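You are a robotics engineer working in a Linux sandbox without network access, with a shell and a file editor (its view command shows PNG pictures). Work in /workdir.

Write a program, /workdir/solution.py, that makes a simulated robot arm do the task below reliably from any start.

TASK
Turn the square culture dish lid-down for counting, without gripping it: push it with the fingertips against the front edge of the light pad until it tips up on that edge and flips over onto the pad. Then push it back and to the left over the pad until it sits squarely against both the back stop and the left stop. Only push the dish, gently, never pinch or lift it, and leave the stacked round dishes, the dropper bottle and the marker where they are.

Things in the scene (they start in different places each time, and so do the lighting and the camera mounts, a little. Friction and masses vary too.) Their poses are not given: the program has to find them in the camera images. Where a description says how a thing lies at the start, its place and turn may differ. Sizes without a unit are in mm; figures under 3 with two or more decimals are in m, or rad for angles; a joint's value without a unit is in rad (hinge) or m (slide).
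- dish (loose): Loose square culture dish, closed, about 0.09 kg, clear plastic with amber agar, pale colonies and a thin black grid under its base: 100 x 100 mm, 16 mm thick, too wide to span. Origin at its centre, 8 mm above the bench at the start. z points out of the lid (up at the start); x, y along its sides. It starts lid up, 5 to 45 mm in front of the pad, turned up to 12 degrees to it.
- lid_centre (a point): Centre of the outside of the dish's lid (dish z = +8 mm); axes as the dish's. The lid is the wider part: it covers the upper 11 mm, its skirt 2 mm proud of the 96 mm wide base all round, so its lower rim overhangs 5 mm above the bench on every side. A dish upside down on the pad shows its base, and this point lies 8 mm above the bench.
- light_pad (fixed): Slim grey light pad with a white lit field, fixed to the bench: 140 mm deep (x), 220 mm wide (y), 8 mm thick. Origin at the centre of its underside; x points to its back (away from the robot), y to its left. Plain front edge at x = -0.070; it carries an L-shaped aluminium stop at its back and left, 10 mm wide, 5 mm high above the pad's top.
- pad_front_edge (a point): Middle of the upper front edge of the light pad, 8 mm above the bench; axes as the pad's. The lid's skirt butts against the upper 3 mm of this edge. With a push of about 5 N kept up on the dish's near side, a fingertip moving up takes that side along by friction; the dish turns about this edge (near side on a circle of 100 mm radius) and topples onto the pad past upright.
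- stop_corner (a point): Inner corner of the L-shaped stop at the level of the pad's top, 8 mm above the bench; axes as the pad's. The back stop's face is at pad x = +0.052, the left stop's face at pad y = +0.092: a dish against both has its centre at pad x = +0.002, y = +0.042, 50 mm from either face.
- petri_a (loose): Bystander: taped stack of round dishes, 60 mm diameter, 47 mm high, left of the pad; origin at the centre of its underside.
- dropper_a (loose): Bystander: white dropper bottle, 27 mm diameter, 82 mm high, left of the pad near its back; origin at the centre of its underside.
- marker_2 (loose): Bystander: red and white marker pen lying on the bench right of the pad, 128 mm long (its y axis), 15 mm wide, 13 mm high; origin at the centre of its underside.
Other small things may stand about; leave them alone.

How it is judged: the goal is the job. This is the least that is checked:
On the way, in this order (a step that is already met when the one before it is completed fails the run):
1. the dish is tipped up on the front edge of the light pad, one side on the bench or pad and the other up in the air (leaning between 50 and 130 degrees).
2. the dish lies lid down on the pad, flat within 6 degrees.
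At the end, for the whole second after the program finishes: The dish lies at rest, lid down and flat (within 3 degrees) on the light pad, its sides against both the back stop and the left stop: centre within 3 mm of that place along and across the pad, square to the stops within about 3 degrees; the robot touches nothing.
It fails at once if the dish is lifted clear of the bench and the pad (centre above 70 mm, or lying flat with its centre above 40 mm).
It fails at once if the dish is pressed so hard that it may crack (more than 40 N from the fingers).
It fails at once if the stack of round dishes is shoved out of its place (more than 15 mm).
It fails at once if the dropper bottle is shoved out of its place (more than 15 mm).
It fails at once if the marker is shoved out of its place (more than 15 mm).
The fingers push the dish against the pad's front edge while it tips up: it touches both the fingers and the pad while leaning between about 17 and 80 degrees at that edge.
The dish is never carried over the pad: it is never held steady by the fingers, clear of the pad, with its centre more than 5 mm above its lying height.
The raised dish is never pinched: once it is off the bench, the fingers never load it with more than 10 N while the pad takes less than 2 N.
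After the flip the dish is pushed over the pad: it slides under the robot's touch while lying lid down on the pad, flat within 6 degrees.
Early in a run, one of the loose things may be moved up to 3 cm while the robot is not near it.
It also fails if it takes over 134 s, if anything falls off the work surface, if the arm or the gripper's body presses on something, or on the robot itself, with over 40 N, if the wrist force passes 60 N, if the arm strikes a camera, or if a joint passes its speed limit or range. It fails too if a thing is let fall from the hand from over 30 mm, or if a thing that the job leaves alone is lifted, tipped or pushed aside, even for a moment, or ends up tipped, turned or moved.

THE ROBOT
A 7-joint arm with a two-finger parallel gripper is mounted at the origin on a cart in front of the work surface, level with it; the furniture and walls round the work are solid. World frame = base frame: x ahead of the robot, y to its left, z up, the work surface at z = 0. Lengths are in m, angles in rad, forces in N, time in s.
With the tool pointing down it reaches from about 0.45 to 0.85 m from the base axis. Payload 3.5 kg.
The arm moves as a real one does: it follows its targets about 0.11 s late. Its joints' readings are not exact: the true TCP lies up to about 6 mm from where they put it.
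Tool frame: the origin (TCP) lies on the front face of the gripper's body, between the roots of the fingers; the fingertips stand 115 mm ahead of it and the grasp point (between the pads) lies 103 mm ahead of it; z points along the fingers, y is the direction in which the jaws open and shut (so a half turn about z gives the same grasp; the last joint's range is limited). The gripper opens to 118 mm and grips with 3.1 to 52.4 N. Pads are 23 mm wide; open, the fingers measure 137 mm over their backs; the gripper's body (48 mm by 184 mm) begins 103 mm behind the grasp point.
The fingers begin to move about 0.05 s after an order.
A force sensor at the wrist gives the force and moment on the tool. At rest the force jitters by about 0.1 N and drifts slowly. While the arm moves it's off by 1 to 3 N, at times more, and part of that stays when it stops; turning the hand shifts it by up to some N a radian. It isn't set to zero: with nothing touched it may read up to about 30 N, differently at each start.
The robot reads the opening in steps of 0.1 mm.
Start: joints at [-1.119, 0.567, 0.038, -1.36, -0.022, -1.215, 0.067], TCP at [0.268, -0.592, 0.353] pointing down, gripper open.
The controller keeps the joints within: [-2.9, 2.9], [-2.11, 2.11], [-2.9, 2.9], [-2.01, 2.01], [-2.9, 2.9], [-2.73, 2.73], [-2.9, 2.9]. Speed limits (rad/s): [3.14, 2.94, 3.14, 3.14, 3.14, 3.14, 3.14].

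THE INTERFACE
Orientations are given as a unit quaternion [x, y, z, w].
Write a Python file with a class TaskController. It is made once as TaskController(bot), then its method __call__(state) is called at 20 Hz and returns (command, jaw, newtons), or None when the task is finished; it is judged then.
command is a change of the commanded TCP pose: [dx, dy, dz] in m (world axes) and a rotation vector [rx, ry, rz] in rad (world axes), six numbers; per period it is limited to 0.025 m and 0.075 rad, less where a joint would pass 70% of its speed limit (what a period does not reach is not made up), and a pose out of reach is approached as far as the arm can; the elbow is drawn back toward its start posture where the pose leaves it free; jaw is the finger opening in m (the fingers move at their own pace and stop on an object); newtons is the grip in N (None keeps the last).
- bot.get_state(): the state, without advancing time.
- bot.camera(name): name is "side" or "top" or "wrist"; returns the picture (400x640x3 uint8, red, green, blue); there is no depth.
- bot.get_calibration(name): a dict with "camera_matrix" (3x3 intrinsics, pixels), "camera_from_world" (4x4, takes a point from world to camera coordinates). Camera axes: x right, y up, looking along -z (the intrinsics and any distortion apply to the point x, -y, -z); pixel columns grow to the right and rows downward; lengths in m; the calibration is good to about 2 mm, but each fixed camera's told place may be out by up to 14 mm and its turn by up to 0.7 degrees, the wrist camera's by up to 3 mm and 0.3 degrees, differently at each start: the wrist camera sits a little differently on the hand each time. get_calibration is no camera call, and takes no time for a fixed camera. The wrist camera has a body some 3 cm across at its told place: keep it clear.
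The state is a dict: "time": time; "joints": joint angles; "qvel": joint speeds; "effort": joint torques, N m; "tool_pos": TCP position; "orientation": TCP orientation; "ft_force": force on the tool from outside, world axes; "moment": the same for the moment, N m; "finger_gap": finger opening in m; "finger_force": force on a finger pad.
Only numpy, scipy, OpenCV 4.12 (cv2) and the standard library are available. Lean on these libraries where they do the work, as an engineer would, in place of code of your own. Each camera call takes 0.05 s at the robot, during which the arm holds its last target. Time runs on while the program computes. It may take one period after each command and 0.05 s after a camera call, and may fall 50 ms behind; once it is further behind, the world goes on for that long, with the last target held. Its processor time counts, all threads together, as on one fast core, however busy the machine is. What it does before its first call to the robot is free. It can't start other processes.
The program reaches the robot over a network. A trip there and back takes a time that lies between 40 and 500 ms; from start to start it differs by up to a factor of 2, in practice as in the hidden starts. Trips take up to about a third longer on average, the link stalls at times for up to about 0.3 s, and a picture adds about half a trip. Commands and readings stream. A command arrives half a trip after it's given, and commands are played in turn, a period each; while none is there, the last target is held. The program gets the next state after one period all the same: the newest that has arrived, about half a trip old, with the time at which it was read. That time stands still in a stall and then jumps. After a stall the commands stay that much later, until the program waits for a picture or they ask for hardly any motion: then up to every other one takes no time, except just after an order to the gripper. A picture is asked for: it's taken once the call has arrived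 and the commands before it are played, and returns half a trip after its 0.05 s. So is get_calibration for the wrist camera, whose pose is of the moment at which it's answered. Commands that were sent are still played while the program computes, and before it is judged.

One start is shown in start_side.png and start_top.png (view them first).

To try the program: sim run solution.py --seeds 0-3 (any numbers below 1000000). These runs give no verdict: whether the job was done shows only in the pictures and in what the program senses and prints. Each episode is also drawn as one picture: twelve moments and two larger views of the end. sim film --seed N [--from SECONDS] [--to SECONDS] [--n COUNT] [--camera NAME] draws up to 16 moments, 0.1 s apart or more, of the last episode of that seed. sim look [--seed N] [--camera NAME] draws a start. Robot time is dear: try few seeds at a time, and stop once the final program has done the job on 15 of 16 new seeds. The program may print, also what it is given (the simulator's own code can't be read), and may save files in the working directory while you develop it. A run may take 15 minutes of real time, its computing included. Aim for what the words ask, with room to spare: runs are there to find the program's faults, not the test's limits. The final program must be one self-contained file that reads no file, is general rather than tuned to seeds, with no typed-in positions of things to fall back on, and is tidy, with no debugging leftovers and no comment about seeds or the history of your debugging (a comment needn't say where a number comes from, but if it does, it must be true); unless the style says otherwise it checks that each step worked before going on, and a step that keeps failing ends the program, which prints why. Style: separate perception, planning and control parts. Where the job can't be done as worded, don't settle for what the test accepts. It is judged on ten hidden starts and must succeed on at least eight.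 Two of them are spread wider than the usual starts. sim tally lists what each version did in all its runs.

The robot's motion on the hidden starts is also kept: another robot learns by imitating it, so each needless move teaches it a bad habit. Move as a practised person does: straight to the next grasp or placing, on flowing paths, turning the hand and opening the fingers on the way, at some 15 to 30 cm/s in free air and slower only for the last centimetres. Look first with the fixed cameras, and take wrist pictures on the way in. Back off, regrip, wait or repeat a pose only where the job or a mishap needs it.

View /workdir/start_side.png

View /workdir/start_top.png

```bash
cd /workdir; ls -la; sim --help; sim run --help; sim look --help; sim film --help; python3 -c "import numpy, scipy, cv2; print(numpy.__version__, scipy.__version__, cv2.__version__)"; nproc
```

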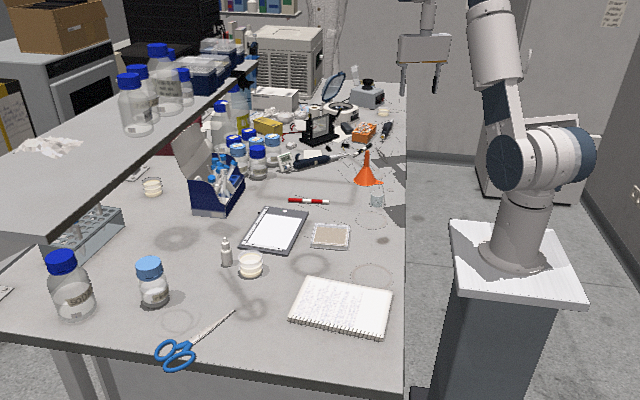

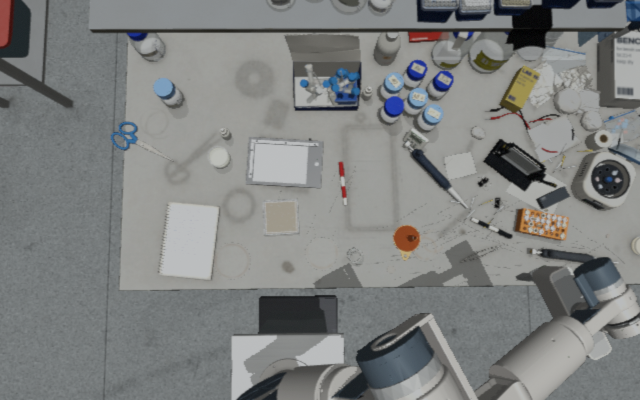

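```text
total 804
drwxr-xr-x  3 agent agent   4096 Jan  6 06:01 .
drwxr-xr-x 23 root  root    4096 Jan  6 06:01 ..
drwxr-xr-x  2 agent agent   4096 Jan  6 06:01 pics
-rw-r--r--  1 agent agent 480245 Jan  1  1970 start_side.png
-rw-r--r--  1 agent agent 327620 Jan  1  1970 start_top.png
usage: sim [-h] {run,look,film,tally} ...

positional arguments:
  {run,look,film,tally}

options:
  -h, --help            show this help message and exit
usage: sim run [-h] [--seeds SEEDS] [--film] program

positional arguments:
  program

options:
  -h, --help     show this help message and exit
  --seeds SEEDS
  --film
usage: sim look [-h] [--seed SEED] [--camera CAMERA]

options:
  -h, --help       show this help message and exit
  --seed SEED
  --camera CAMERA
usage: sim film [-h] [--seed SEED] [--from START] [--to STOP] [--n N]
                [--camera CAMERA]

options:
  -h, --help       show this help message and exit
  --seed SEED
  --from START
  --to STOP
  --n N
  --camera CAMERA
2.3.5 1.16.1 4.12.0
4
```

```bash
cd /workdir; mkdir -p dev data; cat > dev/probe0.py <<'E'
import numpy as np, cv2, pickle, time, os
class TaskController:
    def __init__(s, bot):
        s.bot=bot; s.n=0
        d={'state':bot.get_state()}
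        for c in ('top','side','wrist'):
            d[c]=bot.camera(c); d[c+'_cal']=bot.get_calibration(c); print(c,d[c+'_cal'], bot.get_state()['time'])
        print(d['state'])
        k=len([f for f in os.listdir('/workdir/data') if f.startswith('p0')])
        pickle.dump(d,open(f'/workdir/data/p0_{k}.pkl','wb'))
    def __call__(s, st):
        return None
E
sim run dev/probe0.py --seeds 0-3; ls pics data
```

```text
seed 0: ran (4.51 s, 0.46 s of it while the program computed)
  peaks (forces smoothed over 0.04 s; joint_speed as a share of its limit): {'wrist_N': 0.02, 'joint_speed': 0.0}
  printed:
    top {'camera_matrix': array([[468.24478998,   0.        , 322.17994982],
           [  0.        , 468.24478998, 194.40343858],
           [  0.        ,   0.        ,   1.        ]]), 'camera_from_world': array([[-3.02267895e-03, -9.99994785e-01,  1.13724928e-03,
            -6.90192772e-02],
           [ 9.94971604e-01, -2.89363841e-03,  1.00115605e-01,
            -5.55482052e-01],
           [-1.00111792e-01,  1.43414807e-03,  9.94975162e-01,
            -1.30628282e+00],
           [ 0.00000000e+00,  0.00000000e+00,  0.00000000e+00,
             1.00000000e+00]])} 0.975
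    side {'camera_matrix': array([[449.72078496,   0.        , 320.23301987],
           [  0.        , 449.72078496, 203.36023443],
           [  0.        ,   0.        ,   1.        ]]), 'camera_from_world': array([[-0.98753488, -0.15724682, -0.00695013,  0.5083186 ],
           [ 0.07377232, -0.50140398,  0.86206246, -0.11855181],
           [-0.1390414 ,  0.85080402,  0.50675438, -1.1918487 ],
           [ 0.        ,  0.        ,  0.        ,  1.        ]])} 1.725
    wrist {'camera_matrix': array([[373.27749483,   0.        , 321.4353974 ],
           [  0.        , 373.27749483, 203.77449969],
           [  0.        ,   0.        ,   1.        ]]), 'camera_from_world': array([[-9.10549161e-01, -4.13400639e-01, -3.70653762e-04,
             1.72946421e-02],
           [ 4.00694084e-01, -8.82340625e-01, -2.46818298e-01,
            -5.98024866e-01],
           [ 1.01707799e-01, -2.24888713e-01,  9.69061706e-01,
            -5.88221996e-01],
           [ 0.00000000e+00,  0.00000000e+00,  0.00000000e+00,
             1.00000000e+00]])} 2.9667
    {'time': 0.0, 'joints': array([-1.11920103,  0.56744796,  0.03860749, -1.36060931, -0.02201428,
           -1.21530304,  0.06700197]), 'qvel': array([-0.00072612, -0.00029076, -0.00046663, -0.00041632, -0.00010534,
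            0.00118297,  0.0001341 ]), 'effort': array([-6.64226281e-02, -3.95552998e+01, -1.66052862e+00,  1.52688526e+01,
           -5.81579864e-01,  7.00205049e-03,  6.42125002e-02]), 'tool_pos': array([ 0.26787345, -0.5920984 ,  0.35255553]), 'orientation': array([ 8.40291541e-01, -5.42134362e-01, -5.61191871e-04, -3.79477395e-04]), 'ft_force': array([  8.26277345,  16.22040158, -27.1908192 ]), 'moment': array([ 0.51639221, -0.0251075 ,  0.14067425]), 'finger_force': 0.0, 'finger_gap': 0.11797500000000001}
seed 1: ran (3.18 s)
  peaks (forces smoothed over 0.04 s; joint_speed as a share of its limit): {'wrist_N': 0.02, 'joint_speed': 0.0}
  printed:
    top {'camera_matrix': array([[468.24478998,   0.        , 322.17994982],
           [  0.        , 468.24478998, 194.40343858],
           [  0.        ,   0.        ,   1.        ]]), 'camera_from_world': array([[-1.89758522e-02, -9.99819929e-01, -1.61216290e-04,
            -6.83828374e-02],
           [ 9.96903796e-01, -1.89328120e-02,  7.63175664e-02,
            -5.14375131e-01],
           [-7.63068761e-02,  1.28747373e-03,  9.97083549e-01,
            -1.30914739e+00],
           [ 0.00000000e+00,  0.00000000e+00,  0.00000000e+00,
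             1.00000000e+00]])} 0.35
    side {'camera_matrix': array([[449.72078496,   0.        , 320.23301987],
           [  0.        , 449.72078496, 203.36023443],
           [  0.        ,   0.        ,   1.        ]]), 'camera_from_world': array([[-0.99046799, -0.13768947, -0.00384243,  0.50519397],
           [ 0.06804161, -0.51333041,  0.85548947, -0.11931972],
           [-0.11976433,  0.84707349,  0.51780595, -1.21638719],
           [ 0.        ,  0.        ,  0.        ,  1.        ]])} 0.8417
    wrist {'camera_matrix': array([[373.27749483,   0.        , 321.4353974 ],
           [  0.        , 373.27749483, 203.77449969],
           [  0.        ,   0.        ,   1.        ]]), 'camera_from_world': array([[-9.10549162e-01, -4.13400637e-01, -3.70717469e-04,
             1.72940187e-02],
           [ 4.00694092e-01, -8.82340609e-01, -2.46818341e-01,
            -5.98024880e-01],
           [ 1.01707761e-01, -2.24888778e-01,  9.69061695e-01,
            -5.88221575e-01],
           [ 0.00000000e+00,  0.00000000e+00,  0.00000000e+00,
             1.00000000e+00]])} 1.725
    {'time': 0.0, 'joints': array([-1.11919977,  0.56744912,  0.03860574, -1.36061056, -0.02201392,
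           -1.21529971,  0.06699948]), 'qvel': array([-6.35651391e-04, -6.10129793e-05,  7.13651027e-04,  1.18862795e-04,
           -2.76871524e-05,  7.13390225e-04,  3.11334927e-04]), 'effort': array([-5.70567921e-02, -3.94856091e+01, -1.62702575e+00,  1.53518116e+01,
           -5.19500259e-01,  3.37681675e-02,  6.31213310e-02]), 'tool_pos': array([ 0.26787357, -0.59209861,  0.35255439]), 'orientation': array([ 8.40292129e-01, -5.42133452e-01, -5.60937845e-04, -3.79021260e-04]), 'ft_force': array([  2.50924057, -15.22142952,  -7.00499232]), 'moment': array([ 0.04087978, -0.00224884,  0.00876098]), 'finger_force': 0.0, 'finger_gap': 0.11797500000000001}
seed 2: ran (3.78 s)
  peaks (forces smoothed over 0.04 s; joint_speed as a share of its limit): {'wrist_N': 0.02, 'joint_speed': 0.0}
  printed:
    top {'camera_matrix': array([[468.24478998,   0.        , 322.17994982],
           [  0.        , 468.24478998, 194.40343858],
           [  0.        ,   0.        ,   1.        ]]), 'camera_from_world': array([[-0.03058055, -0.99950095, -0.00791709, -0.06440452],
           [ 0.99442309, -0.03122313,  0.1007365 , -0.54461188],
           [-0.10093342, -0.00479236,  0.99488164, -1.33486103],
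           [ 0.        ,  0.        ,  0.        ,  1.        ]])} 0.45
    side {'camera_matrix': array([[449.72078496,   0.        , 320.23301987],
           [  0.        , 449.72078496, 203.36023443],
           [  0.        ,   0.        ,   1.        ]]), 'camera_from_world': array([[-0.98740867, -0.1559035 , -0.02679954,  0.54693741],
           [ 0.0585155 , -0.51736572,  0.85376147, -0.10790853],
           [-0.14696957,  0.84144329,  0.51997417, -1.19926472],
           [ 0.        ,  0.        ,  0.        ,  1.        ]])} 1.1417
    wrist {'camera_matrix': array([[373.27749483,   0.        , 321.4353974 ],
           [  0.        , 373.27749483, 203.77449969],
           [  0.        ,   0.        ,   1.        ]]), 'camera_from_world': array([[-9.10549130e-01, -4.13400708e-01, -3.70445192e-04,
             1.72941544e-02],
           [ 4.00694087e-01, -8.82340578e-01, -2.46818461e-01,
            -5.98026013e-01],
           [ 1.01708068e-01, -2.24888770e-01,  9.69061665e-01,
            -5.88220844e-01],
           [ 0.00000000e+00,  0.00000000e+00,  0.00000000e+00,
             1.00000000e+00]])} 2.275
    {'time': 0.0, 'joints': array([-1.11919808,  0.56744916,  0.03860654, -1.36060943, -0.02201529,
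           -1.2152987 ,  0.06700032]), 'qvel': array([ 0.00027816,  0.00018581,  0.00041645, -0.00086732, -0.00010406,
            0.00039773,  0.00012011]), 'effort': array([-6.76798753e-02, -3.95495772e+01, -1.73118404e+00,  1.52680924e+01,
           -5.62487349e-01,  1.17318601e-02, -1.11690261e-02]), 'tool_pos': array([ 0.26787502, -0.59209876,  0.3525548 ]), 'orientation': array([ 8.40292670e-01, -5.42132615e-01, -5.60218657e-04, -3.78132272e-04]), 'ft_force': array([ -0.61475229,  -5.9992401 , -23.27003604]), 'moment': array([ 0.16341401, -0.33921016,  0.08227771]), 'finger_force': 0.0, 'finger_gap': 0.11797500000000001}
seed 3: ran (3.25 s, 0.12 s of it while the program computed)
  peaks (forces smoothed over 0.04 s; joint_speed as a share of its limit): {'wrist_N': 0.02, 'joint_speed': 0.0}
  printed:
    top {'camera_matrix': array([[468.24478998,   0.        , 322.17994982],
           [  0.        , 468.24478998, 194.40343858],
           [  0.        ,   0.        ,   1.        ]]), 'camera_from_world': array([[-1.21685011e-02, -9.99925610e-01,  8.37344751e-04,
            -8.37464874e-02],
           [ 9.96417448e-01, -1.20557116e-02,  8.37074050e-02,
            -5.33896749e-01],
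           [-8.36910833e-02,  1.85293857e-03,  9.96490025e-01,
            -1.33553683e+00],
           [ 0.00000000e+00,  0.00000000e+00,  0.00000000e+00,
             1.00000000e+00]])} 0.4667
    side {'camera_matrix': array([[449.72078496,   0.        , 320.23301987],
           [  0.        , 449.72078496, 203.36023443],
           [  0.        ,   0.        ,   1.        ]]), 'camera_from_world': array([[-0.98179107, -0.18858845,  0.02281865,  0.51762236],
           [ 0.11659303, -0.50339062,  0.8561565 , -0.14048105],
           [-0.14997454,  0.8432273 ,  0.51621252, -1.20106313],
           [ 0.        ,  0.        ,  0.        ,  1.        ]])} 0.975
    wrist {'camera_matrix': array([[373.27749483,   0.        , 321.4353974 ],
           [  0.        , 373.27749483, 203.77449969],
           [  0.        ,   0.        ,   1.        ]]), 'camera_from_world': array([[-9.10549097e-01, -4.13400779e-01, -3.70428397e-04,
             1.72944439e-02],
           [ 4.00694175e-01, -8.82340599e-01, -2.46818244e-01,
            -5.98025124e-01],
           [ 1.01708010e-01, -2.24888557e-01,  9.69061720e-01,
            -5.88221809e-01],
           [ 0.00000000e+00,  0.00000000e+00,  0.00000000e+00,
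             1.00000000e+00]])} 1.7833
    {'time': 0.0, 'joints': array([-1.1191993 ,  0.56744893,  0.03860529, -1.36060957, -0.02201223,
           -1.21530037,  0.06700072]), 'qvel': array([-4.47600837e-05,  3.07909759e-04, -7.63685568e-05, -7.23284326e-04,
           -4.03771955e-04, -1.32599373e-04,  3.94304134e-05]), 'effort': array([ 3.07436543e-03, -3.95198169e+01, -1.69479928e+00,  1.52044472e+01,
           -5.64299180e-01,  5.21820997e-02,  7.76660812e-02]), 'tool_pos': array([ 0.26787402, -0.59209853,  0.35255483]), 'orientation': array([ 8.40291655e-01, -5.42134188e-01, -5.60395309e-04, -3.79481923e-04]), 'ft_force': array([ 7.58255896, -0.17538076,  0.42510892]), 'moment': array([-0.00722443, -0.0996486 ,  0.05788296]), 'finger_force': 0.0, 'finger_gap': 0.11797500000000001}
4 run
data:
p0_0.pkl
p0_1.pkl
p0_2.pkl
p0_3.pkl

pics:
```

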